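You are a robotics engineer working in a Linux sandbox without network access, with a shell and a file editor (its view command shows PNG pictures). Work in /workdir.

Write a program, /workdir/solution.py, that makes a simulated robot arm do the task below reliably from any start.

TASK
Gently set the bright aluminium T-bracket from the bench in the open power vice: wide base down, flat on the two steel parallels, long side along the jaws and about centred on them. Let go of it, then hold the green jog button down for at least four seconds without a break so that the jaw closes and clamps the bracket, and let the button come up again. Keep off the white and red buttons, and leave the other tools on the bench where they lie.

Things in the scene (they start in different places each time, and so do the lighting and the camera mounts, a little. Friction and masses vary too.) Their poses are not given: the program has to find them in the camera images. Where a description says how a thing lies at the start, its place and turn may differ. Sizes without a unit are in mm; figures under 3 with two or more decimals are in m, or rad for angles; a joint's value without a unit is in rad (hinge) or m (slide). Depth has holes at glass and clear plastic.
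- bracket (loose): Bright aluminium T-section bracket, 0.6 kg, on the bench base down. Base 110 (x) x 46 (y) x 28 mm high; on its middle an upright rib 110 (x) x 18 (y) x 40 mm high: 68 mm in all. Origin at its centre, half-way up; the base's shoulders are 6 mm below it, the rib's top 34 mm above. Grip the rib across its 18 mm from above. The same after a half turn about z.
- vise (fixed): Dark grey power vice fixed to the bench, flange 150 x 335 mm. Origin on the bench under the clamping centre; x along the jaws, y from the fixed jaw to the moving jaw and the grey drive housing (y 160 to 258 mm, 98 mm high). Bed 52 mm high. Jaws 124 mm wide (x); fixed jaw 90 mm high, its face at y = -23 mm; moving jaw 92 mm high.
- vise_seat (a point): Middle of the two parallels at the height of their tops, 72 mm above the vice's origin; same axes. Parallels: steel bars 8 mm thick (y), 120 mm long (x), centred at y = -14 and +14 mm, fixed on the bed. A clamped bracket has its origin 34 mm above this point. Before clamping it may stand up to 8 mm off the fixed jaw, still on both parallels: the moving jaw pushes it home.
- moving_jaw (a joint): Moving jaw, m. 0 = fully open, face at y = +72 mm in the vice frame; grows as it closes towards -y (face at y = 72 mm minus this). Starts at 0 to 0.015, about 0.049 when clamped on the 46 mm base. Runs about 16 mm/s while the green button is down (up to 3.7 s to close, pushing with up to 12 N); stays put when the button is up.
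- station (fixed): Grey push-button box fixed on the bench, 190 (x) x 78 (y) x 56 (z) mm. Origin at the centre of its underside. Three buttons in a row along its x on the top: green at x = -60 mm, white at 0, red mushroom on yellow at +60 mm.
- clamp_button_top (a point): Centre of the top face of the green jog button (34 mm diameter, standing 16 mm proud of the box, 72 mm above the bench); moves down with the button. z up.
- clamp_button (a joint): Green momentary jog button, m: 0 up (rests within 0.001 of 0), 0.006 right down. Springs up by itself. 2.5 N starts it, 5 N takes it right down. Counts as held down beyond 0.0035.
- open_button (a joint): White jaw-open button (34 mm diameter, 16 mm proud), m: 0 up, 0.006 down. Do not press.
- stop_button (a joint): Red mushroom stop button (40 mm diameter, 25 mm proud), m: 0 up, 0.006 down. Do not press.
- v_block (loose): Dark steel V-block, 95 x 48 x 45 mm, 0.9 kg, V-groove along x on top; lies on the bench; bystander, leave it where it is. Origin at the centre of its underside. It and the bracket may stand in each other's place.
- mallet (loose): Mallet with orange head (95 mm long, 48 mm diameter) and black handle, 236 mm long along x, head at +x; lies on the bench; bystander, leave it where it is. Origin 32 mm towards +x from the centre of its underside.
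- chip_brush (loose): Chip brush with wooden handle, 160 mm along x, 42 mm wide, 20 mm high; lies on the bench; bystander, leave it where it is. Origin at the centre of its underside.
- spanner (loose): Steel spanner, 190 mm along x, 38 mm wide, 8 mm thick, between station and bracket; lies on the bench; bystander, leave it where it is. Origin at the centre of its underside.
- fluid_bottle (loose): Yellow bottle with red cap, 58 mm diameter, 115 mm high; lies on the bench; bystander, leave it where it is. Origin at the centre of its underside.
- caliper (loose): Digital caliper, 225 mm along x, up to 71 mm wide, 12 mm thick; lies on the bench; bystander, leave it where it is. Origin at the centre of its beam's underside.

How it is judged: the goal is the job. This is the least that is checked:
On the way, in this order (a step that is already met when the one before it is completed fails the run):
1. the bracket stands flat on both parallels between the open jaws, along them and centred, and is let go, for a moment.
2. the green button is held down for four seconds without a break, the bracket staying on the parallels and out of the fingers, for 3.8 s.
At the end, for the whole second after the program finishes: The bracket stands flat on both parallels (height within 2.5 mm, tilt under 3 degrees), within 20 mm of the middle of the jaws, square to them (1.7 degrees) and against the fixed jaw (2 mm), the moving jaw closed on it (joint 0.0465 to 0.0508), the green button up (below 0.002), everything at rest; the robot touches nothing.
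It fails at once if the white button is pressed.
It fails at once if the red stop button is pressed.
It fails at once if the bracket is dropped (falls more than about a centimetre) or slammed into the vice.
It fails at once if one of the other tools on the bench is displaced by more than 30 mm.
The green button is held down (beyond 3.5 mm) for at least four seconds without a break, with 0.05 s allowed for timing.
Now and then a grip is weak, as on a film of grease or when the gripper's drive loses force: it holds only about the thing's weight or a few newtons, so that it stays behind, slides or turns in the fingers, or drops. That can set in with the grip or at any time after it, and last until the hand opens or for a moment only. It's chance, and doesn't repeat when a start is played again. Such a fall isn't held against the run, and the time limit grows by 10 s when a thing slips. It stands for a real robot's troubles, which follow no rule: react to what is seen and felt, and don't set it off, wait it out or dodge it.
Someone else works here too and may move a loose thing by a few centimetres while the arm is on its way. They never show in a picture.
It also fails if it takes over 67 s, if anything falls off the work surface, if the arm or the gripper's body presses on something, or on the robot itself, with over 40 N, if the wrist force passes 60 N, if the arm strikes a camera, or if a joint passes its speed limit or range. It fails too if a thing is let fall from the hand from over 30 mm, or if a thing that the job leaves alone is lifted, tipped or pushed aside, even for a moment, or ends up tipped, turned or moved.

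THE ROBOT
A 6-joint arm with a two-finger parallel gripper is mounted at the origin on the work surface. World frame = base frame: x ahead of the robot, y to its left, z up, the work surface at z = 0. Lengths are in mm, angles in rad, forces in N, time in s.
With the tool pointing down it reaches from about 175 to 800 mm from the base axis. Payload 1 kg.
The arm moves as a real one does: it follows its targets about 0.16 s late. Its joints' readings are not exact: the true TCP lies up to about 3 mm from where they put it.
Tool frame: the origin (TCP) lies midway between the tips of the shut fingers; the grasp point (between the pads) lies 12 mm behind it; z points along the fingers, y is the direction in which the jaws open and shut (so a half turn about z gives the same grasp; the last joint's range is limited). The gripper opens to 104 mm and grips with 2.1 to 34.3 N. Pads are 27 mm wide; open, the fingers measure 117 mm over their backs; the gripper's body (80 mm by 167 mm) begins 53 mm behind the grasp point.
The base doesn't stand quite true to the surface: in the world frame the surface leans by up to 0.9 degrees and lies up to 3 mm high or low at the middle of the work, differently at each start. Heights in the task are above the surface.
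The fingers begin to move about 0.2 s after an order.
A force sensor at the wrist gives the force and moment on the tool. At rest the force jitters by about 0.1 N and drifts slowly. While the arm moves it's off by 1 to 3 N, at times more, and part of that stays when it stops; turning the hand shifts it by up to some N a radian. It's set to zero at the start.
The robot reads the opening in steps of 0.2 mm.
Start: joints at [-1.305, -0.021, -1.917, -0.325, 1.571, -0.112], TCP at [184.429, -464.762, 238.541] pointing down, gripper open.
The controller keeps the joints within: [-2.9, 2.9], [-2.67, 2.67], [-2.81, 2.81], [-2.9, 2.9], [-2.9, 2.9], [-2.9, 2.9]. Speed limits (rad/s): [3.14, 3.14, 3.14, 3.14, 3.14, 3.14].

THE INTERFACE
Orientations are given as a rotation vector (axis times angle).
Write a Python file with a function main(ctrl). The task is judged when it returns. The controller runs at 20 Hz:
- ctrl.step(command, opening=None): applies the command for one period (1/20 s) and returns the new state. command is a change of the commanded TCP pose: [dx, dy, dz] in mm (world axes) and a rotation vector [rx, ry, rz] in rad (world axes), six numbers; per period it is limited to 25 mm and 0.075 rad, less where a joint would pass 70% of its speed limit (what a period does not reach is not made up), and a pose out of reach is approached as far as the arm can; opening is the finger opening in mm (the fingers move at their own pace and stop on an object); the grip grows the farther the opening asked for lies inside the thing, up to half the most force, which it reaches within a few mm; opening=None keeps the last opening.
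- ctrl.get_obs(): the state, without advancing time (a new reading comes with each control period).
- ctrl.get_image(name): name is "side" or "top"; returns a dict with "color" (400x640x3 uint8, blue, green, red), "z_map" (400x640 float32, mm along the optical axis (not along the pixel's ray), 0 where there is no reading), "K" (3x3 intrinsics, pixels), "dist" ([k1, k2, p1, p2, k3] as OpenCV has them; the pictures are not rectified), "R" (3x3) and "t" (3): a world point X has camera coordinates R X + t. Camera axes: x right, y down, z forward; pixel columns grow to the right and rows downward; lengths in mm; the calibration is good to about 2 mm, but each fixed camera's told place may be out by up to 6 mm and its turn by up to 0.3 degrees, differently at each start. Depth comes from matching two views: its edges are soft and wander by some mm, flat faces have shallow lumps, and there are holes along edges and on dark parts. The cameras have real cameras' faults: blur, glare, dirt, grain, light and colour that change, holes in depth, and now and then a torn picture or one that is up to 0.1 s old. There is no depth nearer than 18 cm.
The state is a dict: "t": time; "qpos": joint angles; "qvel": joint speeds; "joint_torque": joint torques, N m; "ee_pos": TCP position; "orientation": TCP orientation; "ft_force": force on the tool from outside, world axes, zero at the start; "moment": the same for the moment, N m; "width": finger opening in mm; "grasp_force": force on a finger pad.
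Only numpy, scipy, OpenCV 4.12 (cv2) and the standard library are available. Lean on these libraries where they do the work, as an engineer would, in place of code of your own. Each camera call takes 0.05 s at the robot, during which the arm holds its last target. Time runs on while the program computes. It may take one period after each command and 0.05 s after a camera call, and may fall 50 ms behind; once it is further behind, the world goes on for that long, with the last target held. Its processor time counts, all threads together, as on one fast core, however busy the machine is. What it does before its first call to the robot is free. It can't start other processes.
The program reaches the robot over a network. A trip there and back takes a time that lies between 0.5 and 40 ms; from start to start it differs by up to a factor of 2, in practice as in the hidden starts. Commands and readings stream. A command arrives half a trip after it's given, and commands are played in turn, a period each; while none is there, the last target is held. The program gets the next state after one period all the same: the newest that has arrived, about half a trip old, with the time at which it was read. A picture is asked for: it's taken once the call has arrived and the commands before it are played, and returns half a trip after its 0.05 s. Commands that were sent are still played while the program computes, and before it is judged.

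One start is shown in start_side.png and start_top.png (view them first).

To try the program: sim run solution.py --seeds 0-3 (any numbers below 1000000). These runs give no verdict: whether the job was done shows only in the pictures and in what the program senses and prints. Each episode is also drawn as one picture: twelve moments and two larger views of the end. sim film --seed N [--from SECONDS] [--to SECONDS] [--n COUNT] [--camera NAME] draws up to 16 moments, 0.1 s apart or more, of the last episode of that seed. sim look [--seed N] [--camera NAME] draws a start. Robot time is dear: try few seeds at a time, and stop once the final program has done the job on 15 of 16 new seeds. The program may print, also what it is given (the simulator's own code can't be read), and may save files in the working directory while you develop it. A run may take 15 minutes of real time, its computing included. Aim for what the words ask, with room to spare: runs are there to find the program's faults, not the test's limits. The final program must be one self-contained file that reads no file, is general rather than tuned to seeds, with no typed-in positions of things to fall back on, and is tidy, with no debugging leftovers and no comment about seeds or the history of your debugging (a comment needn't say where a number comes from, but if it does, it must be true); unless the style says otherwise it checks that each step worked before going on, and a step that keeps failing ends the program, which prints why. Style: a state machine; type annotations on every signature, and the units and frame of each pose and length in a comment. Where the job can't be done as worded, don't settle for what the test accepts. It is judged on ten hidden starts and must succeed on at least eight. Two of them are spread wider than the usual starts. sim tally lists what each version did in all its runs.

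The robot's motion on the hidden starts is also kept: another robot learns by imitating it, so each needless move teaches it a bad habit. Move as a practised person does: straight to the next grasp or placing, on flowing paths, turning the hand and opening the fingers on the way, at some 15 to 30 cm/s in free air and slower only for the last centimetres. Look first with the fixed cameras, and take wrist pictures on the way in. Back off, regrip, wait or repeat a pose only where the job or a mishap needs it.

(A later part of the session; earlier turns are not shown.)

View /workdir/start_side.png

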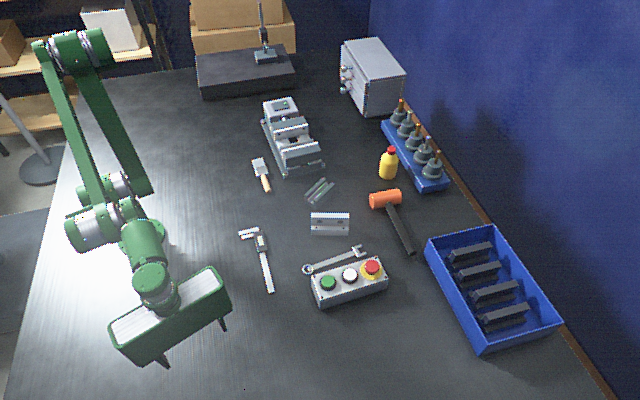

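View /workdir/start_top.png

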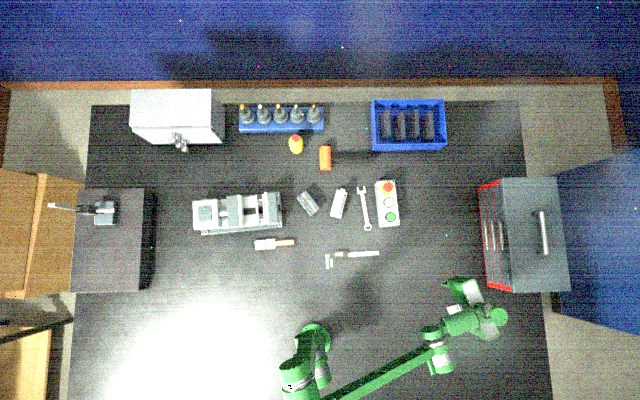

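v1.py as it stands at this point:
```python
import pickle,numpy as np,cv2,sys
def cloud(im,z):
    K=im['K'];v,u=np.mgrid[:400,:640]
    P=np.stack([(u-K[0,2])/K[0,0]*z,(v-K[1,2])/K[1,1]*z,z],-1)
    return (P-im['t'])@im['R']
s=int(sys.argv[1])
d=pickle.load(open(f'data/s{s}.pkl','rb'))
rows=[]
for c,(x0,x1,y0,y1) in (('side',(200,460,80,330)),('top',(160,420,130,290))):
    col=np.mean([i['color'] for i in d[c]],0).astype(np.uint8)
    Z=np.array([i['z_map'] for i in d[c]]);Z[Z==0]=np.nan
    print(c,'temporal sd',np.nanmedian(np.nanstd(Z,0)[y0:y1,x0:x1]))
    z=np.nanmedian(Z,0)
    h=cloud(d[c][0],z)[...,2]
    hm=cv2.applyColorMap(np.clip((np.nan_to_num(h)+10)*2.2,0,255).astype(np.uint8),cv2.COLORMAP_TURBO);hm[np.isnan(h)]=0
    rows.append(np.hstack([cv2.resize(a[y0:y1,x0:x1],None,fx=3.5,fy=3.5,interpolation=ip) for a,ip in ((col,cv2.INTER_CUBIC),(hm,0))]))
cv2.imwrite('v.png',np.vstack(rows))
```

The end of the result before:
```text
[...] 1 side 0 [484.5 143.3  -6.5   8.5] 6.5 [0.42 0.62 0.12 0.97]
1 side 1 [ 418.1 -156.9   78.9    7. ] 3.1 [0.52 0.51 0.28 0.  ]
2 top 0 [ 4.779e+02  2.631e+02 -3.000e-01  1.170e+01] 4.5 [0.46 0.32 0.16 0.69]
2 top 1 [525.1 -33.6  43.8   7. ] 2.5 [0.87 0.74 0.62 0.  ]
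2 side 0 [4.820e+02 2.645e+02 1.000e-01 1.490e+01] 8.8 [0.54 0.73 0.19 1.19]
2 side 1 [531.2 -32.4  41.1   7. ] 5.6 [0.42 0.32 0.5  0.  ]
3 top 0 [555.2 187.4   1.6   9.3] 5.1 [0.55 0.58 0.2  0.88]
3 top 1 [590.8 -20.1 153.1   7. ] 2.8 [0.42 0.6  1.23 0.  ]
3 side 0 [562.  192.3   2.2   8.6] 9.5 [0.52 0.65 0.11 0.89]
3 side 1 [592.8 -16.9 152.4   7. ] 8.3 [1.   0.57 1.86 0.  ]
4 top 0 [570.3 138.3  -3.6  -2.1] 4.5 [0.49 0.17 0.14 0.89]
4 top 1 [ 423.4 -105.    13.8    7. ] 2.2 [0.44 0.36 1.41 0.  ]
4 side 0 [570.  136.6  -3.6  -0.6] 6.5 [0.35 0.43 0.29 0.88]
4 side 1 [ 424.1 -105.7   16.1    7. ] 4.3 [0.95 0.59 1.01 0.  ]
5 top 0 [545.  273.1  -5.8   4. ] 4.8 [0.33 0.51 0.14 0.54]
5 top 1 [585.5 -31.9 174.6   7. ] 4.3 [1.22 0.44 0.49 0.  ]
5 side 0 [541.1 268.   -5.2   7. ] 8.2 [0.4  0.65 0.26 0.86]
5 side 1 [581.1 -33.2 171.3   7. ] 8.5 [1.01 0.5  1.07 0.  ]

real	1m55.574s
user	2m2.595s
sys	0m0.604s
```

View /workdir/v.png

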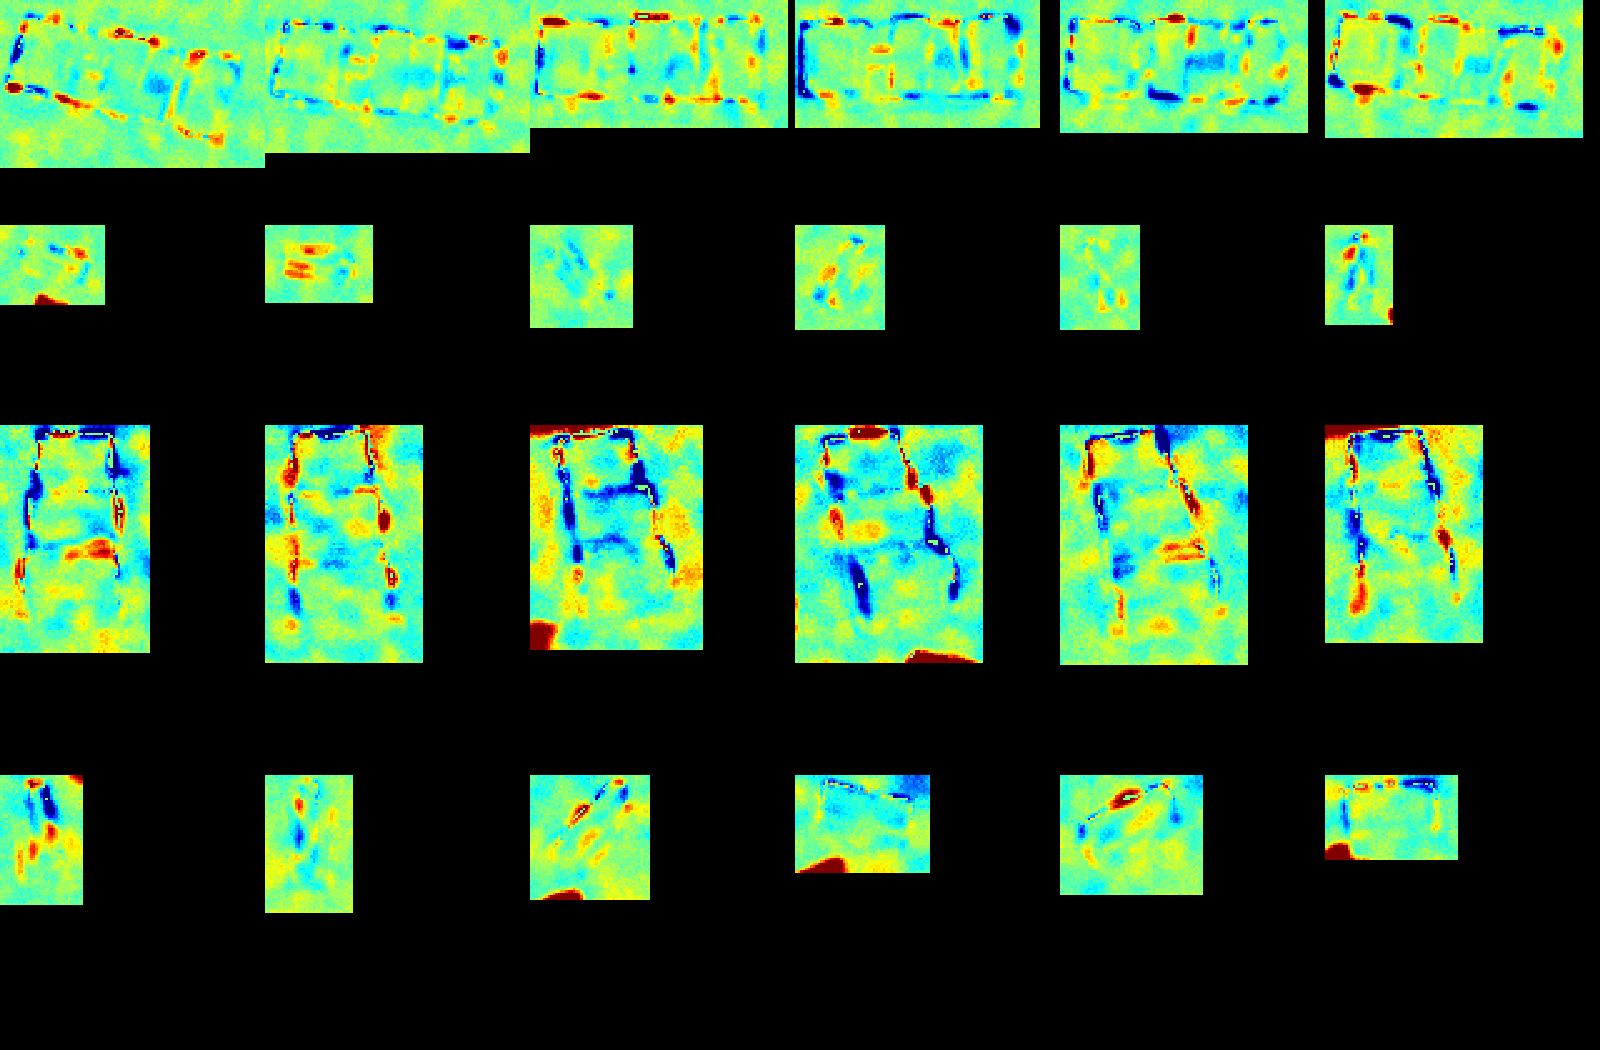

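```bash
cd /workdir; cat > solution.py <<'E'
"""Set the T-bracket in the power vice and clamp it with the green jog button.

Things are found by fitting box models to the depth of the two fixed cameras. The cameras are
good to some millimetres only, so the fixed jaw, the parallels and the button are found by touch.

Units: mm, rad, s and N, unless a comment says otherwise.
Frames:
  world    the robot's base frame, used only to talk to the controller.
  bench    the world frame levelled so that the work surface is z = 0.
  tool     origin at the TCP, z along the fingers, y the way they open.
  vice, station   as in the task, origins on the bench.
  bracket  axes as in the task, but with the origin in the middle of the underside.
"""
from dataclasses import dataclass
from enum import Enum, auto
from typing import Any, Callable, Optional, Sequence

import cv2
import numpy as np
from scipy.optimize import approx_fprime, least_squares
from scipy.spatial.transform import Rotation

Array = np.ndarray
UP = np.array([0.0, 0.0, 1.0])  # unit vector, bench frame

# Shapes: rows of (x0, x1, y0, y1, z0, z1), mm, in the thing's own frame.
# The sizes of the vice that the task leaves out were fitted to depth pictures.
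BRACKET_BOXES = np.array([[-55, 55, -23, 23, 0, 28],       # base
                          [-55, 55, -9, 9, 28, 68]], float)  # rib
VICE_BOXES = np.array([[-75, 75, -75, 260, 0, 14],         # flange
                       [-59, 59, -74, 160, 0, 52],         # bed
                       [-62, 62, -67, -23, 52, 90],        # fixed jaw
                       [-60, 60, -18, -10, 52, 72],        # parallels
                       [-60, 60, 10, 18, 52, 72],
                       [-55, 55, 160, 258, 0, 91],         # drive housing and its lid
                       [-30, 30, 180, 238, 91, 98]], float)
STATION_BOXES = np.array([[-95, 95, -39, 39, 0, 56],       # box
                          [-75, -45, -15, 15, 56, 72],     # green, white and red buttons
                          [-15, 15, -15, 15, 56, 72],
                          [42, 78, -18, 18, 56, 81]], float)
GREEN_TOP = np.array([-60.0, 0.0, 72.0])  # mm, station frame
RED_TOP = np.array([60.0, 0.0, 81.0])     # mm, station frame
BRACKET_HEIGHT = 68.0  # mm, bracket z
RIB_WIDTH = 18.0       # mm, bracket y
SEAT_HEIGHT = 72.0     # mm, vice z: the tops of the parallels
JAW_HEIGHT = 92.0      # mm, vice z: the higher jaw
JAW_CLAMPED = 49.0     # mm of jaw travel along vice -y when clamped on the base

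REACH = (175.0, 800.0)  # mm from the base axis
MAP_CELL = 8.0          # mm, side of a height map cell
MAP_X = np.arange(-100.0, 1000.0, MAP_CELL)   # mm, bench frame: edges of the cells
MAP_Y = np.arange(-1000.0, 1000.0, MAP_CELL)
DEPTH_BLUR = 1.25       # pixels, softness of depth edges
GOOD_MATCH = 0.7        # least share of the measured relief that a fitted model must explain

PERIOD = 0.05          # s
FREE_SPEED = 280.0     # mm/s
ACCELERATION = 700.0   # mm/s^2
TURN_SPEED = 1.3       # rad/s
BLEND = 60.0           # mm before a corner at which a path begins to bend

GRIP_HEIGHT = 41.0     # mm, bracket z of the TCP when gripping
LOOK_HEIGHT = 95.0     # mm above the grip, bench z: the side camera still sees under the hand
OPEN_WIDE = 70.0       # mm between the pads on the way to the rib
OPEN_RELEASE = 44.0    # mm between the pads to let go
CLEARANCE = 25.0       # mm, bench z, kept above things that are passed over
HOLD_TIME = 4.4        # s
PRESS_FORCE = 9.0      # N
MAX_TRIES = 3          # failures of one step that end the program


class StepFailed(Exception):
    """A step did not have its effect; the message says what was seen or felt."""


# ---------------------------------------------------------------------------- geometry

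@dataclass(frozen=True)
class Pose:
    """A frame within a parent frame, which is the bench unless said otherwise."""
    position: Array     # mm, parent frame
    rotation: Rotation  # own axes to the parent's

    def to_parent(self, points: Any) -> Array:
        """Points in mm, from this frame to the parent frame."""
        return np.asarray(points, float) @ self.rotation.as_matrix().T + self.position

    def to_local(self, points: Any) -> Array:
        """Points in mm, from the parent frame to this frame."""
        return (np.asarray(points, float) - self.position) @ self.rotation.as_matrix()

    def axis(self, index: int) -> Array:
        """Unit vector of one of this frame's axes, parent frame."""
        return self.rotation.as_matrix()[:, index]

    @property
    def yaw(self) -> float:
        """Heading of the x axis, rad about the parent's z."""
        return float(np.arctan2(self.axis(0)[1], self.axis(0)[0]))

    @property
    def tilt(self) -> float:
        """Angle between the z axis and the parent's, rad."""
        return float(np.arccos(np.clip(self.axis(2)[2], -1.0, 1.0)))


@dataclass(frozen=True)
class Solid:
    """A rigid thing made of boxes."""
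    boxes: Array  # mm, own frame
    pose: Pose    # bench frame

    def corners(self) -> Array:
        """The corners of all boxes, mm, bench frame."""
        picks = [(i, j, k) for i in (0, 1) for j in (2, 3) for k in (4, 5)]
        return self.pose.to_parent(self.boxes[:, picks].reshape(-1, 3))


def standing(x: float, y: float, yaw: float, z: float = 0.0, pitch: float = 0.0,
             roll: float = 0.0) -> Pose:
    """A pose from its place (mm) and angles (rad) in the bench frame."""
    return Pose(np.array([x, y, z]), Rotation.from_euler("ZYX", [yaw, pitch, roll]))


def pointing_down(yaw: float) -> Rotation:
    """Tool orientation with the fingers down and tool x at `yaw` (rad, bench frame)."""
    return Rotation.from_euler("ZX", [yaw, np.pi])


def bracket_model(params: Array) -> Solid:
    """The bracket at x, y, yaw and optionally z, pitch, roll (mm and rad, bench frame)."""
    return Solid(BRACKET_BOXES, standing(*params))


def station_model(params: Array) -> Solid:
    """The button box at x, y, yaw (mm and rad, bench frame)."""
    return Solid(STATION_BOXES, standing(*params))


def vice_model(params: Array) -> Solid:
    """The vice at x, y, yaw (mm and rad, bench frame), followed by its jaw's travel (mm)."""
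    face = 72.0 - params[3]  # mm, vice y
    jaw_and_screw = [[-62, 62, face, face + 53, 52, JAW_HEIGHT], [-10, 10, face, 160, 52, 80]]
    return Solid(np.vstack([VICE_BOXES, jaw_and_screw]), standing(*params[:3]))


def within_reach(x: Array, y: Array) -> Array:
    """Which places (mm, bench frame) lie ahead of the robot and within its reach."""
    radius = np.hypot(x, y)
    return (x > 0) & (radius > REACH[0]) & (radius < REACH[1])


# ---------------------------------------------------------------------------- seeing

class Camera:
    """A fixed camera, levelled on the bench as it sees it."""

    def __init__(self, ctrl: Any, name: str) -> None:
        self.ctrl, self.name = ctrl, name
        image = self.look(3)
        self.matrix, self.distortion = np.array(image["K"], float), np.array(image["dist"], float)
        turn = np.array(image["R"], float).T
        told = Pose(-turn @ np.array(image["t"], float), Rotation.from_matrix(turn))  # world
        rows, cols = self.depth.shape
        x, y = np.mgrid[:rows, :cols][::-1].astype(np.float32)
        flat = cv2.undistortPoints(np.dstack([x, y]).reshape(-1, 1, 2), self.matrix,
                                   self.distortion)
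        rays = np.dstack([flat.reshape(rows, cols, 2), np.ones_like(x)])  # camera frame
        self.bench = fit_bench(told.to_parent((rays * self.depth[..., None])[::4, ::4]))  # world
        self.pose = Pose(self.bench.to_local(told.position),
                         self.bench.rotation.inv() * told.rotation)  # bench frame
        # mm along each pixel's ray per mm of depth, bench frame
        self.rays = rays @ self.pose.rotation.as_matrix().T.astype(np.float32)
        # mm, bench frame: added to the camera's place to make it agree with the other camera
        self.shift = np.zeros(3)

    @property
    def origin(self) -> Array:
        """The camera's place, mm, bench frame."""
        return self.pose.position + self.shift

    def look(self, count: int = 1) -> dict:
        """Renew colour and depth (mm, NaN in holes) from `count` pictures; returns the last."""
        images = [self.ctrl.get_image(self.name) for _ in range(count)]
        depths = np.array([image["z_map"] for image in images], np.float32)
        readings = (depths > 0).sum(axis=0)
        depths[depths <= 0] = np.nan
        if count > 1:  # median of the readings; holes sort to the end
            middle = np.maximum(readings - 1, 0) // 2
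            depths = np.take_along_axis(np.sort(depths, axis=0), middle[None], axis=0)
        self.depth = depths[0]
        self.colours = [image["color"] for image in images]
        return images[-1]

    def cloud(self) -> Array:
        """The point that each pixel sees, mm, bench frame."""
        return self.origin.astype(np.float32) + self.rays * self.depth[..., None]

    def project(self, points: Array) -> Array:
        """Pixels (column, row) of points given in mm in the bench frame."""
        local = self.pose.to_local(points - self.shift).reshape(-1, 3)
        return cv2.projectPoints(local, np.zeros(3), np.zeros(3), self.matrix,
                                 self.distortion)[0].reshape(-1, 2)

    def greenness(self, point: Array) -> float:
        """From -1 (red) to 1 (green), the colour seen at a point (mm, bench frame)."""
        centre = tuple(self.project(point)[0])
        spots = [cv2.getRectSubPix(colour, (5, 5), centre) for colour in self.colours]
        _, green, red = np.median(np.reshape(spots, (-1, 3)), axis=0)
        return float((green - red) / (green + red + 1.0))


def fit_bench(points: Array) -> Pose:
    """The bench frame within the world frame, from a cloud in mm in the world frame."""
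    points = points[within_reach(points[..., 0], points[..., 1]) & (np.abs(points[..., 2]) < 30)]
    if len(points) < 200:
        raise StepFailed("the bench does not show in the depth picture")
    design = np.column_stack([points[:, :2], np.ones(len(points))])
    keep = np.ones(len(points), bool)
    for band in (12.0, 8.0, 6.0, 6.0):  # mm off the plane
        plane = np.linalg.lstsq(design[keep], points[keep, 2], rcond=None)[0]
        keep = np.abs(design @ plane - points[:, 2]) < band
    return Pose(plane[2] * UP, Rotation.from_rotvec([plane[1], -plane[0], 0.0]))


def cast(origin: Array, rays: Array, solids: Sequence[Solid],
         behind: Optional[Array] = None) -> Array:
    """Depth (mm) of solids before `behind` or the bench, along bench-frame rays from `origin`."""
    depth = np.float32(-origin[2]) / rays[..., 2] if behind is None else behind
    depth = depth.flatten()
    for solid in solids:
        local = solid.pose.rotation.as_matrix().T.astype(np.float32) @ rays.reshape(-1, 3).T
        inverse = 1.0 / np.where(local == 0, np.float32(1e-9), local)
        for box in solid.boxes:
            faces = (box.reshape(3, 2) - solid.pose.to_local(origin)[:, None]).astype(np.float32)
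            low, high = faces[:, :1] * inverse, faces[:, 1:] * inverse
            enter, leave = np.minimum(low, high).max(axis=0), np.maximum(low, high).min(axis=0)
            np.minimum(depth, enter, out=depth, where=enter < leave)
    return depth.reshape(rays.shape[:-1])


class Patch:
    """The part of a camera's depth picture around a solid, for comparison with models."""

    def __init__(self, camera: Camera, solid: Solid, scenery: Sequence[Solid]) -> None:
        corners = solid.corners()
        pixels = camera.project(corners)
        size = np.array(camera.depth.shape[::-1])
        low = np.clip(pixels.min(axis=0) - 4, 0, size - 2).astype(int)
        high = np.clip(pixels.max(axis=0) + 6, low + 2, size).astype(int)
        window = np.s_[low[1]:high[1], low[0]:high[0]]
        depth, rays = camera.depth[window], camera.rays[window]
        self.origin = camera.origin  # mm, bench frame
        overhead = self.origin[2] + rays[..., 2] * depth > corners[:, 2].max() + 30.0
        hidden = cv2.dilate(overhead.astype(np.uint8), np.ones((5, 5), np.uint8)) > 0
        self.valid = np.isfinite(depth) & ~hidden
        self.measured = depth[self.valid]  # mm of depth
        self.rays = cv2.resize(rays, None, fx=2, fy=2)
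        self.behind = cast(self.origin, self.rays, scenery)

    def error(self, solids: Sequence[Solid]) -> Array:
        """Modelled minus measured depth of the valid pixels, mm."""
        fine = cast(self.origin, self.rays, solids, self.behind)
        coarse = cv2.resize(fine, None, fx=0.5, fy=0.5, interpolation=cv2.INTER_AREA)
        soft = cv2.GaussianBlur(coarse, (0, 0), DEPTH_BLUR, borderType=cv2.BORDER_REPLICATE)
        return (soft[self.valid] - self.measured).astype(float)


def fit(cameras: Sequence[Camera], model: Callable[[Array], Solid], guess: Array,
        scenery: Sequence[Solid] = ()) -> tuple[Array, float]:
    """Fit a model's parameters (mm and rad, bench frame) to the cameras' last depth pictures.

    Also returns the match: the share of the relief under the model that the model explains.
    """
    patches = [Patch(camera, model(guess), scenery) for camera in cameras]
    unit = np.array([1.0, 1.0, 0.015, 1.0, 0.03, 0.03])[:len(guess)]  # mm or rad per solver unit

    def error(change: Array) -> Array:
        solid = model(guess + change * unit)
        return np.concatenate([patch.error([solid]) for patch in patches])

    def slopes(change: Array) -> Array:
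        return approx_fprime(change, error, 1.5)

    bare = np.concatenate([patch.error([]) for patch in patches])
    if len(bare) < 100:
        return guess, 0.0
    result = least_squares(error, np.zeros(len(guess)), slopes, loss="soft_l1", f_scale=6.0,
                           x_scale=8.0, ftol=3e-3, max_nfev=12)
    covered = bare - result.fun > 10.0
    if covered.sum() < 80:
        return guess, 0.0
    match = 1.0 - np.abs(result.fun[covered]).sum() / np.abs(bare[covered]).sum()
    return guess + result.x * unit, float(match)


def height_map(camera: Camera) -> Array:
    """Mean height (mm, bench z) in the cells between MAP_X (rows) and MAP_Y (columns)."""
    points = camera.cloud()[np.isfinite(camera.depth)]
    shape = (len(MAP_X) - 1, len(MAP_Y) - 1)
    cells = ((points[:, :2] - (MAP_X[0], MAP_Y[0])) // MAP_CELL).astype(int)
    inside = ((cells >= 0) & (cells < shape)).all(axis=1)
    index = np.ravel_multi_index(cells[inside].T, shape)
    total = np.bincount(index, np.clip(points[inside, 2], 0, 200), np.prod(shape))
    count = np.bincount(index, minlength=np.prod(shape))
    return (total / np.maximum(count, 1)).reshape(shape).astype(np.float32)


def search(heights: Array, boxes: Array) -> Array:
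    """Rough x, y, yaw (mm and rad, bench frame) at which a shape best matches a height map."""
    middle = np.array([0.0, (boxes[:, 2].min() + boxes[:, 3].max()) / 2, 0.0])  # mm, own frame
    rim = 16.0  # mm of bare bench expected around the shape
    half = int(np.hypot(boxes[:, 1].max() + rim, boxes[:, 3].max() - middle[1] + rim) / MAP_CELL)
    grid = np.moveaxis(np.mgrid[-half:half + 1, -half:half + 1, :1], 0, -1) * MAP_CELL
    x, y = np.meshgrid(MAP_X[half:-half - 1] + MAP_CELL / 2, MAP_Y[half:-half - 1] + MAP_CELL / 2,
                       indexing="ij")
    allowed = within_reach(x, y).astype(np.uint8)
    matches = []
    for yaw in np.linspace(-np.pi, np.pi, 48, endpoint=False):
        turned = standing(0.0, 0.0, yaw)
        local = (turned.to_local(grid) + middle)[..., :2]
        outside = np.maximum(boxes[:, [0, 2]] - local, local - boxes[:, [1, 3]]).max(axis=-1)
        template = ((outside < 0) * boxes[:, 5]).max(axis=-1).astype(np.float32)
        mask = (outside < rim).any(axis=-1).astype(np.float32)
        costs = cv2.matchTemplate(heights, template, cv2.TM_SQDIFF, mask=mask) / mask.sum()
        cost, _, (col, row), _ = cv2.minMaxLoc(costs, allowed)
        offset = turned.to_parent(middle)
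        matches.append((cost, x[row, col] - offset[0], y[row, col] - offset[1], yaw))
    return np.array(min(matches)[1:])


def ridges(camera: Camera, scenery: Sequence[Solid]) -> list[Array]:
    """Guesses for `bracket_model` (mm and rad, bench frame), one for each rib-like ridge seen."""
    cloud = camera.cloud()
    mask = (cloud[..., 2] > 52.0) & (cloud[..., 2] < 180.0)
    points = cloud[mask]
    loose = cast(camera.origin, camera.rays[mask], scenery) - camera.depth[mask] > 20.0
    mask[mask] = loose & within_reach(points[:, 0], points[:, 1])
    count, labels = cv2.connectedComponents(mask.astype(np.uint8))
    points, labels = cloud[mask], labels[mask]
    guesses = []
    for label in np.flatnonzero(np.bincount(labels, minlength=count) >= 30):
        blob = points[labels == label]
        top = np.percentile(blob[:, 2], 90)  # mm, bench z
        crest = blob[blob[:, 2] > top - 20.0, :2]
        centre, axes, variances = cv2.PCACompute2(crest.astype(float), None)
        length, width = np.sqrt(12.0 * np.abs(variances.ravel()))  # mm
        if 50.0 < length < 160.0 and width < 55.0:
            raised = [top - BRACKET_HEIGHT, 0.0, 0.0] if top > BRACKET_HEIGHT + 8.0 else []
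            guesses.append(np.array([*centre[0], np.arctan2(axes[0, 1], axes[0, 0]), *raised]))
    return guesses


def find_bracket(cameras: Sequence[Camera], scenery: Sequence[Solid],
                 near: Optional[Array] = None) -> Optional[Pose]:
    """The bracket's pose (bench frame) if it is seen rib up, anywhere or `near` a place (mm)."""
    for camera in cameras:
        fits = [fit(cameras, bracket_model, guess, scenery) for guess in ridges(camera, scenery)
                if near is None or np.linalg.norm(guess[:2] - near[:2]) < 110.0]
        if fits:
            params, match = fits[int(np.argmax([match for _, match in fits]))]
            if match > GOOD_MATCH and standing(*params).tilt < 0.65:
                return standing(*params)
    return None


# ---------------------------------------------------------------------------- moving

def rounded_path(corners: Array) -> tuple[Array, Array]:
    """Points about 1 mm apart on a polyline with rounded corners, and their distances along it.

    All in mm, bench frame.
    """
    pieces = [corners[:1]]
    u = np.linspace(0.0, 1.0, 40)[:, None]
    for i in range(1, len(corners) - 1):
        ends = []
        for j in (i - 1, i + 1):
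            leg = corners[j] - corners[i]
            share = 1.0 if j in (0, len(corners) - 1) else 0.5
            ends.append(corners[i] + leg * min(share, BLEND / (np.linalg.norm(leg) + 1e-9)))
        pieces.append((1 - u) ** 2 * ends[0] + 2 * u * (1 - u) * corners[i] + u ** 2 * ends[1])
    points = np.vstack(pieces + [corners[-1:]])
    along = np.r_[0.0, np.cumsum(np.linalg.norm(np.diff(points, axis=0), axis=1) + 1e-6)]
    even = np.linspace(0.0, along[-1], int(along[-1]) + 10)
    return np.column_stack([np.interp(even, along, axis) for axis in points.T]), even


class Arm:
    """The robot, commanded and read in the bench frame."""

    def __init__(self, ctrl: Any, bench: Pose) -> None:
        self.ctrl = ctrl
        self.bench = bench  # the bench frame within the world frame
        self.state = ctrl.get_obs()
        self.target = self.pose  # commanded TCP pose, bench frame
        self.speed = 0.0  # mm/s at which the last move ended
        self.forces = [self.force]  # N, bench frame, one reading per period

    @property
    def pose(self) -> Pose:
        """Measured TCP pose, bench frame."""
        return Pose(self.bench.to_local(self.state["ee_pos"]),
                    self.bench.rotation.inv() * Rotation.from_rotvec(self.state["orientation"]))

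    @property
    def force(self) -> Array:
        """Force on the tool, N, bench frame."""
        return np.asarray(self.state["ft_force"]) @ self.bench.rotation.as_matrix()

    def mean_force(self, periods: int = 3) -> Array:
        """Force on the tool over the last periods, N, bench frame."""
        return np.mean(self.forces[-periods:], axis=0)

    def step(self, position: Optional[Array] = None, rotation: Optional[Rotation] = None,
             opening: Optional[float] = None) -> None:
        """Command a TCP pose (mm, bench frame) and opening (mm) for a period; None keeps each."""
        goal = Pose(self.target.position if position is None else position,
                    self.target.rotation if rotation is None else rotation)
        change = [goal.position - self.target.position,
                  (goal.rotation * self.target.rotation.inv()).as_rotvec()]
        self.state = self.ctrl.step(self.bench.rotation.apply(change).ravel(), opening)
        self.target = goal
        self.speed = float(np.linalg.norm(change[0])) / PERIOD
        self.forces.append(self.force)

    def move(self, waypoints: Sequence[Array], rotation: Optional[Rotation] = None, *,
             speed: float = FREE_SPEED, end_speed: float = 0.0, straight: Sequence[float] = (0, 0),
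             opening: Optional[float] = None, watch: Optional[Callable[[], bool]] = None) -> bool:
        """Flow past waypoints (mm, bench frame) at `speed` (mm/s), turning to `rotation`.

        The hand turns and goes to `opening` (mm) between the first and the last `straight` mm
        of the path. Returns False if `watch`, asked each period, has cut the move short.
        """
        start = self.target
        points, along = rounded_path(np.array([start.position, *waypoints]))
        spacing = along[1]  # mm
        turn = np.zeros(3) if rotation is None else (rotation * start.rotation.inv()).as_rotvec()
        lead, tail = np.minimum(straight, 0.4 * along[-1])
        ramp = np.clip(np.minimum(along - lead, along[-1] - tail - along)
                       / (0.15 * (along[-1] - lead - tail)), 0.0, 1.0)
        turned = np.cumsum(ramp) / ramp.sum()  # share of the turn done at each point

        bend = np.linalg.norm(np.gradient(np.gradient(points, axis=0), axis=0), axis=1)
        limit = np.minimum.reduce([
            np.full(len(along), speed),
            spacing * np.sqrt(ACCELERATION / (np.convolve(bend, np.ones(7) / 7, "same") + 1e-12)),
            spacing * TURN_SPEED / (np.gradient(turned) * np.linalg.norm(turn) + 1e-12)])
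        limit[0], limit[-1] = min(self.speed, speed), end_speed
        gain = 2.0 * ACCELERATION * along  # (mm/s)^2 gained by speeding up all the way
        squared = np.minimum(np.minimum.accumulate(limit ** 2 - gain) + gain,
                             np.minimum.accumulate((limit ** 2 + gain)[::-1])[::-1] - gain)
        pace = np.sqrt(np.maximum(squared, 1e-6))
        times = np.r_[0.0, np.cumsum(2.0 * spacing / (pace[1:] + pace[:-1]))]

        table = np.column_stack([points, turned])
        for time in np.linspace(0.0, times[-1], int(np.ceil(times[-1] / PERIOD)) + 1)[1:]:
            *position, share = (np.interp(time, times, column) for column in table.T)
            self.step(np.array(position), Rotation.from_rotvec(share * turn) * start.rotation,
                      opening if share > 0 else None)
            if watch is not None and watch():
                self.speed = 0.0
                return False
        self.speed = end_speed
        return True

    def touch(self, direction: Array, distance: float, speed: float, force: float,
              free: Array) -> bool:
        """Creep along `direction` (unit, bench frame) until something pushes back with `force`.

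        Goes at most `distance` (mm) at `speed` (mm/s); `free` is the force out of contact (N).
        """
        for _ in range(int(distance / (speed * PERIOD))):
            if (free - self.force) @ direction > force:
                return True
            self.step(self.target.position + direction * speed * PERIOD)
        return False

    def wrist_angle(self, position: Array, yaw: float) -> float:
        """The last joint's angle (rad) with the TCP at `position` (mm, bench frame).

        `yaw` (rad, bench frame) is counted on from the present heading without wrapping.
        """
        here = self.pose
        swing = np.arctan2(position[1], position[0]) - np.arctan2(*here.position[1::-1])
        return float(self.state["qpos"][5] + swing - (yaw - here.yaw))

    def headings(self, position: Array, yaw: float) -> list[float]:
        """Those half turns of `yaw` (rad) that the wrist allows at `position` (mm, bench frame)."""
        turns = yaw + np.pi * np.arange(-3, 4)
        return [turn for turn in turns if abs(self.wrist_angle(position, turn)) < 2.65]


# ---------------------------------------------------------------------------- the job

class State(Enum):
    """The steps of the job; SEARCH is entered only after a mishap."""
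    SURVEY = auto()
    REACH = auto()
    GRIP = auto()
    CARRY = auto()
    SEAT = auto()
    RELEASE = auto()
    TO_BUTTON = auto()
    PRESS = auto()
    INSPECT = auto()
    SEARCH = auto()
    DONE = auto()


class Job:
    """The state machine: each step returns the next state or raises StepFailed."""
    top: Camera
    side: Camera
    arm: Arm
    heights: Array    # mm, bench z: the height map at the start
    vice: Pose        # bench frame
    jaw: float        # mm of travel along vice -y
    station: Pose     # bench frame
    bracket: Pose     # bench frame, where it was last seen
    empty_force: Array  # N, bench frame: the reading just before the grip

    def __init__(self, ctrl: Any) -> None:
        self.ctrl = ctrl

    def run(self) -> None:
        """Go through the states until the job is done or a step keeps failing."""
        steps = {  # state: (its step, the state that follows a failure)
            State.SURVEY: (self.survey, State.SURVEY),
            State.REACH: (self.reach, State.SEARCH),
            State.GRIP: (self.grip, State.SEARCH),
            State.CARRY: (self.carry, State.SEARCH),
            State.SEAT: (self.seat, State.SEARCH),
            State.RELEASE: (self.release, State.RELEASE),
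            State.TO_BUTTON: (self.to_button, State.SEARCH),
            State.PRESS: (self.press, State.PRESS),
            State.INSPECT: (self.inspect, State.PRESS),
            State.SEARCH: (self.search, State.SEARCH),
        }
        failures = dict.fromkeys(steps, 0)
        state = State.SURVEY
        while state is not State.DONE:
            step, fallback = steps[state]
            try:
                state = step()
            except StepFailed as reason:
                print(f"{state.name} failed: {reason}")
                failures[state] += 1
                if failures[state] >= MAX_TRIES:
                    print(f"Giving up: {state.name} has failed {MAX_TRIES} times.")
                    return
                state = fallback
        print("Done: the bracket is clamped in the vice.")

    def vice_params(self) -> Array:
        """The vice's x, y, yaw (mm and rad, bench frame) and jaw travel (mm)."""
        return np.array([*self.vice.position[:2], self.vice.yaw, self.jaw])

    def scenery(self) -> list[Solid]:
        """The fixed things, bench frame."""
        return [vice_model(self.vice_params()), Solid(STATION_BOXES, self.station)]

    def survey(self) -> State:
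        """Find the bench, the vice, the button box and the bracket with both cameras."""
        self.top, self.side = cameras = [Camera(self.ctrl, name) for name in ("top", "side")]
        self.heights = height_map(self.top)

        half_open = 7.5  # mm of jaw travel
        guess = search(self.heights, vice_model(np.array([0, 0, 0, half_open])).boxes)
        from_top, match = fit([self.top], vice_model, np.r_[guess, half_open])
        from_side, side_match = fit([self.side], vice_model, from_top)
        if min(match, side_match) < GOOD_MATCH:
            raise StepFailed("the vice was not found")
        vice = (from_top + from_side) / 2
        self.top.shift[:2], self.side.shift[:2] = (vice - from_top)[:2], (vice - from_side)[:2]
        self.vice, self.jaw = standing(*vice[:3]), float(vice[3])

        guess = search(self.heights, STATION_BOXES)
        green, red = standing(*guess).to_parent([GREEN_TOP, RED_TOP])
        contrast = np.mean([camera.greenness(green) - camera.greenness(red) for camera in cameras])
        station, match = fit(cameras, station_model, guess + [0, 0, np.pi * (contrast < 0)])
        if match < GOOD_MATCH or abs(contrast) < 0.08:
            raise StepFailed("the box with the green and red buttons was not found")
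        self.station = standing(*station)

        bracket = find_bracket(cameras, self.scenery())
        if bracket is None:
            raise StepFailed("the bracket was not found")
        self.bracket = bracket

        # The cameras see the bench's lean well, but its height worse than it is known already.
        lean = Rotation.concatenate([camera.bench.rotation for camera in cameras]).mean()
        middle = (self.vice.position + self.station.position) / 2  # mm, bench frame
        seen = np.mean([camera.bench.to_parent(middle)[2] for camera in cameras])  # mm, world z
        self.arm = Arm(self.ctrl, Pose((0.3 * seen - lean.apply(middle)[2]) * UP, lean))
        return State.REACH

    def grip_pose(self) -> Pose:
        """TCP pose on the rib (bench frame), the way round that needs the least turning."""
        position = self.bracket.to_parent(GRIP_HEIGHT * UP)
        now = self.arm.pose.yaw
        _, yaw = min((abs(pick - now) + 1.5 * abs(place - pick), pick)
                     for pick in self.arm.headings(position, self.bracket.yaw)
                     for place in self.arm.headings(self.vice.position, self.vice.yaw)
                     if abs(pick - now) < np.pi)
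        return Pose(position, self.bracket.rotation * pointing_down(yaw - self.bracket.yaw))

    def reach(self) -> State:
        """Go over the bracket, look whether it has been moved, and lower the fingers around it."""
        arm = self.arm
        grip = self.grip_pose()
        over = grip.position + LOOK_HEIGHT * UP  # mm, bench frame
        arm.move([over], grip.rotation, end_speed=40.0, opening=OPEN_WIDE)
        for _ in range(MAX_TRIES):
            self.side.look()
            seen = find_bracket([self.side], self.scenery(), self.bracket.position)
            if seen is not None:
                break
        else:
            raise StepFailed("the bracket is no longer under the hand")
        if (np.linalg.norm((seen.position - self.bracket.position)[:2]) > 7.0
                or abs(np.sin(seen.yaw - self.bracket.yaw)) > 0.1):
            self.bracket = seen
            grip = self.grip_pose()

        free = arm.mean_force()

        def blocked() -> bool:
            return bool(np.linalg.norm(arm.force - free) > 9.0)

        above = self.bracket.to_parent((BRACKET_HEIGHT + 40.0) * UP)  # mm, bench frame
        mouth = self.bracket.to_parent((BRACKET_HEIGHT + 5.0) * UP)
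        if not (arm.move([above, mouth], grip.rotation, end_speed=90.0, watch=blocked)
                and arm.move([grip.position], speed=90.0, watch=blocked)):
            raise StepFailed("the fingers met something on the way down to the rib")
        return State.GRIP

    def holding(self) -> bool:
        """Whether the fingers are pressing on something as wide as the rib."""
        state = self.arm.state
        return abs(state["width"] - RIB_WIDTH) < 3.0 and state["grasp_force"] > 0.5

    def grip(self) -> State:
        """Close the fingers on the rib."""
        arm = self.arm
        held = 0  # periods
        for period in range(40):
            arm.step(opening=0.0)
            if period == 5:
                self.empty_force = arm.mean_force(2)
            held = held + 1 if self.holding() else 0
            if held >= 4 and period > 5:
                return State.CARRY
        raise StepFailed(f"the fingers closed to {arm.state['width']:.1f} mm, not on the rib")

    def carry(self) -> State:
        """Lift the bracket over the fixed jaw, to just above the gap between the jaws."""
        arm = self.arm
        start = arm.target.position  # mm, bench frame
        gap = self.vice.to_parent([0.0, 13.0, JAW_HEIGHT + 5.0 + GRIP_HEIGHT])
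        level = JAW_HEIGHT + CLEARANCE + 10 + GRIP_HEIGHT
        now = arm.pose.yaw
        yaw = min((abs(yaw - now), yaw) for yaw in arm.headings(gap, self.vice.yaw))[1]

        def lost() -> bool:
            return not self.holding()

        if not arm.move([np.r_[start[:2], level], np.r_[gap[:2], level], gap], pointing_down(yaw),
                        end_speed=50.0, straight=(55.0, 15.0), watch=lost):
            raise StepFailed("the bracket slipped out of the fingers")
        return State.SEAT

    def seat(self) -> State:
        """Lower the base between the jaws, feel for the fixed jaw, and set it on the parallels."""
        arm = self.arm
        arm.move([np.r_[arm.target.position[:2], SEAT_HEIGHT + 8.0 + GRIP_HEIGHT]], speed=50.0)
        for _ in range(4):
            arm.step()
        free = arm.mean_force(2)
        across = self.vice.axis(1)
        offset = arm.target.position - arm.pose.position
        if not arm.touch(-across, 30.0, 15.0, 3.0, free):
            raise StepFailed("the fixed jaw was not felt")
        arm.step(arm.pose.position + offset + 3.0 * across)
        for _ in range(3):
            arm.step()
        if not arm.touch(-UP, 22.0, 12.0, 5.0, free):
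            raise StepFailed("the parallels were not felt")
        arm.step(arm.pose.position + offset - 0.5 * UP)
        return State.RELEASE

    def release(self) -> State:
        """Open the fingers until they are clear of the rib."""
        for _ in range(30):
            self.arm.step(opening=OPEN_RELEASE)
            if self.arm.state["width"] > RIB_WIDTH + 10.0:
                return State.TO_BUTTON
        raise StepFailed("the fingers did not open")

    def to_button(self) -> State:
        """Go over the green button, shutting the fingers, and look back at the bracket."""
        arm = self.arm
        level = SEAT_HEIGHT + BRACKET_HEIGHT + CLEARANCE + 10.0  # mm, bench z
        button = self.station.to_parent(GREEN_TOP)
        here = arm.target.position
        arm.move([np.r_[here[:2], level - 45.0], np.r_[here[:2], level], button + 65.0 * UP,
                  button + 14.0 * UP], straight=(100.0, 30.0), opening=0.0)
        self.check_seated()
        return State.PRESS

    def check_seated(self) -> None:
        self.top.look()
        seat = self.vice.to_parent([0.0, 2.0, SEAT_HEIGHT])
        guess = np.array([*seat[:2], self.vice.yaw, seat[2], 0.0, 0.0])
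        params, match = fit([self.top], bracket_model, guess, self.scenery()[:1])
        print(self.vice.to_local(standing(*params).position), params - guess, match)

    def press(self) -> State:
        """Hold the green button down with the shut fingertips, then let it come up."""
        arm = self.arm
        over = arm.target.position
        arm.step()
        arm.step()
        free = arm.mean_force(1)
        if not arm.touch(-UP, 35.0, 20.0, 6.5, free):
            raise StepFailed("the green button was not felt")
        since = arm.state["t"]
        while arm.state["t"] - since < HOLD_TIME:
            push = (arm.force - free)[2]
            arm.step(arm.target.position + np.clip(0.02 * (push - PRESS_FORCE), -0.3, 0.5) * UP)
        arm.move([over + 15.0 * UP])
        return State.INSPECT

    def inspect(self) -> State:
        self.top.look()
        guess = self.vice_params()
        guess[3] = JAW_CLAMPED
        seated = Solid(BRACKET_BOXES, Pose(self.vice.to_parent(SEAT_HEIGHT * UP), self.vice.rotation))
        params, match = fit([self.top], vice_model, guess, [seated])
        print(params, match)
        self.jaw = params[3]
        self.check_seated()
        return State.DONE

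    def search(self) -> State:
        raise StepFailed("lost")


def main(ctrl: Any) -> None:
    """Do the job with the robot behind `ctrl`."""
    cv2.setNumThreads(1)
    Job(ctrl).run()
E
cat > off.py <<'E'
import os;os.environ['OMP_NUM_THREADS']=os.environ['OPENBLAS_NUM_THREADS']='1'
import pickle,time,numpy as np,cv2,solution as S
np.set_printoptions(precision=2,suppress=True);cv2.setNumThreads(1)
def wrap(n):
    f=getattr(S,n)
    def g(*a,**k):
        t=time.process_time();r=f(*a,**k);print('   ',n,a[1].__name__ if n=='fit' else '',r if n!='height_map' else '','%.0fms'%(1e3*(time.process_time()-t)));return r
    setattr(S,n,g)
for n in('fit','search','ridges','height_map'):wrap(n)
class C:
    def __init__(s,d):s.d=d;s.i=0
    def get_image(s,n):s.i+=1;return s.d[n][s.i%6]
    def get_obs(s):return s.d['obs']
for s in range(6):
    j=S.Job(C(pickle.load(open(f'data/s{s}.pkl','rb'))));t=time.process_time();j.survey();print(s,time.process_time()-t)
    j.side.look();S.find_bracket([j.side],j.scenery(),j.bracket.position);print(j.grip_pose().yaw)
E
python3 off.py
```

```text
    height_map   23ms
    search  [456.06 210.65  -0.26] 139ms
    fit vice_model (array([458.17, 209.53,  -0.23,  11.8 ]), 0.9413788465334412) 40ms
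    fit vice_model (array([454.1 , 206.92,  -0.22,  14.53]), 0.9359762118136961) 34ms
    search  [ 472.   -276.      0.13] 118ms
    fit station_model (array([ 474.41, -272.34,    0.13]), 0.9215115396471533) 21ms
    ridges  [array([630.59, -74.05,   1.32])] 7ms
    fit bracket_model (array([632.31, -71.4 ,   1.33]), 0.8749144031750611) 10ms
0 0.500135583
    ridges  [array([629.23, -78.94,   1.32])] 6ms
    fit bracket_model (array([631.32, -70.07,   1.33]), 0.8873358085171861) 6ms
-1.8080251291815412
    height_map   22ms
    search  [483.93 152.29  -0.13] 142ms
    fit vice_model (array([481.76, 148.62,  -0.1 ,   9.23]), 0.9462503722303921) 44ms
    fit vice_model (array([483.71, 142.92,  -0.11,   8.18]), 0.9406078316893396) 28ms
    search  [ 504.   -404.      0.13] 122ms
    fit station_model (array([ 501.46, -410.52,    0.14]), 0.9056397855720834) 25ms
    ridges  [array([ 419.  , -147.74,    1.4 ])] 7ms
    fit bracket_model (array([ 416.92, -153.13,    1.39]), 0.8921999938037682) 13ms
1 0.4850378470000001
    ridges  [array([ 415.82, -157.42,    1.39])] 6ms
    fit bracket_model (array([ 417.19, -152.42,    1.39]), 0.920066727862093) 8ms
-1.7517356124233618
    height_map   20ms
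    search  [480.  263.5   0. ] 131ms
    fit vice_model (array([478.32, 263.99,  -0.  ,  11.95]), 0.9417687884592516) 29ms
    fit vice_model (array([482.38, 265.72,   0.  ,  17.76]), 0.933074945106587) 30ms
    search  [ 472.   -284.     -0.13] 114ms
    fit station_model (array([ 470.94, -279.88,   -0.14]), 0.9132986963643912) 17ms
    ridges  [array([524.58, -33.67,   0.76]), array([ 259.76, -727.97,    0.2 ,  110.96,    0.  ,    0.  ])] 6ms
    fit bracket_model (array([528.95, -31.81,   0.74]), 0.9062181809296062) 10ms
    fit bracket_model (array([ 271.6 , -709.08,   -0.01,  144.9 ,   -0.13,    0.63]), 0.8116032966316733) 16ms
2 0.45566009500000004
    ridges  [array([525.52, -39.75,   0.74])] 6ms
    fit bracket_model (array([529.65, -33.23,   0.71]), 0.8984971682898795) 6ms
0.7391622535494622
    height_map   20ms
    search  [552.  191.5   0. ] 133ms
    fit vice_model (array([556.28, 186.55,   0.03,   8.46]), 0.9345362684309028) 28ms
    fit vice_model (array([563.37, 192.7 ,   0.04,   7.27]), 0.9296125406913024) 26ms
    search  [ 576.   -324.     -0.13] 118ms
    fit station_model (array([ 578.61, -318.84,   -0.17]), 0.8882895043569771) 15ms
    ridges  [array([594.43, -17.72,  -0.45])] 6ms
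    fit bracket_model (array([590.3 , -18.4 ,  -0.48]), 0.88123020397208) 9ms
3 0.4309796160000001
    ridges  [array([592.88, -22.74,  -0.48])] 6ms
    fit bracket_model (array([591.64, -20.44,  -0.46]), 0.8958247726973305) 5ms
-0.47540884180759163
    height_map   19ms
    search  [576.  143.5   0. ] 133ms
    fit vice_model (array([569.83, 137.94,  -0.06,  -1.95]), 0.9395180294542697) 26ms
    fit vice_model (array([569.7 , 136.65,  -0.05,   0.22]), 0.9421704479072309) 31ms
    search  [ 568. -364.    0.] 116ms
    fit station_model (array([ 564.06, -367.47,    0.04]), 0.9216758908695564) 19ms
    ridges  [array([ 422.39, -105.19,    0.26])] 6ms
    fit bracket_model (array([ 422.89, -105.21,    0.27]), 0.9209775089794998) 9ms
4 0.4386102190000001
    ridges  [array([ 424.07, -108.66,    0.26])] 5ms
    fit bracket_model (array([ 424.4 , -104.  ,    0.25]), 0.9074494221422185) 9ms
0.2706140180133529
    height_map   21ms
    search  [539.93 280.29  -0.13] 139ms
    fit vice_model (array([544.49, 273.78,  -0.1 ,   3.22]), 0.9371861581960457) 35ms
    fit vice_model (array([541.63, 268.63,  -0.09,   5.76]), 0.9369158932966192) 30ms
    search  [ 504.   -292.     -0.26] 118ms
    fit station_model (array([ 501.66, -289.1 ,   -0.23]), 0.9095525842720151) 17ms
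    ridges  [array([584.41, -33.46,  -0.07]), array([ 252.66, -733.3 ,    0.16,  110.66,    0.  ,    0.  ])] 6ms
    fit bracket_model (array([583.32, -30.97,  -0.15]), 0.8889395572725401) 8ms
    fit bracket_model (array([ 261.92, -714.81,    0.06,  145.31,   -0.16,    0.62]), 0.7924775836142373) 15ms
5 0.46876896000000023
    ridges  [array([576.63, -33.43,  -0.15])] 6ms
    fit bracket_model (array([581.09, -29.78,  -0.2 ]), 0.9167473770052683) 6ms
-0.1470549028641287
```

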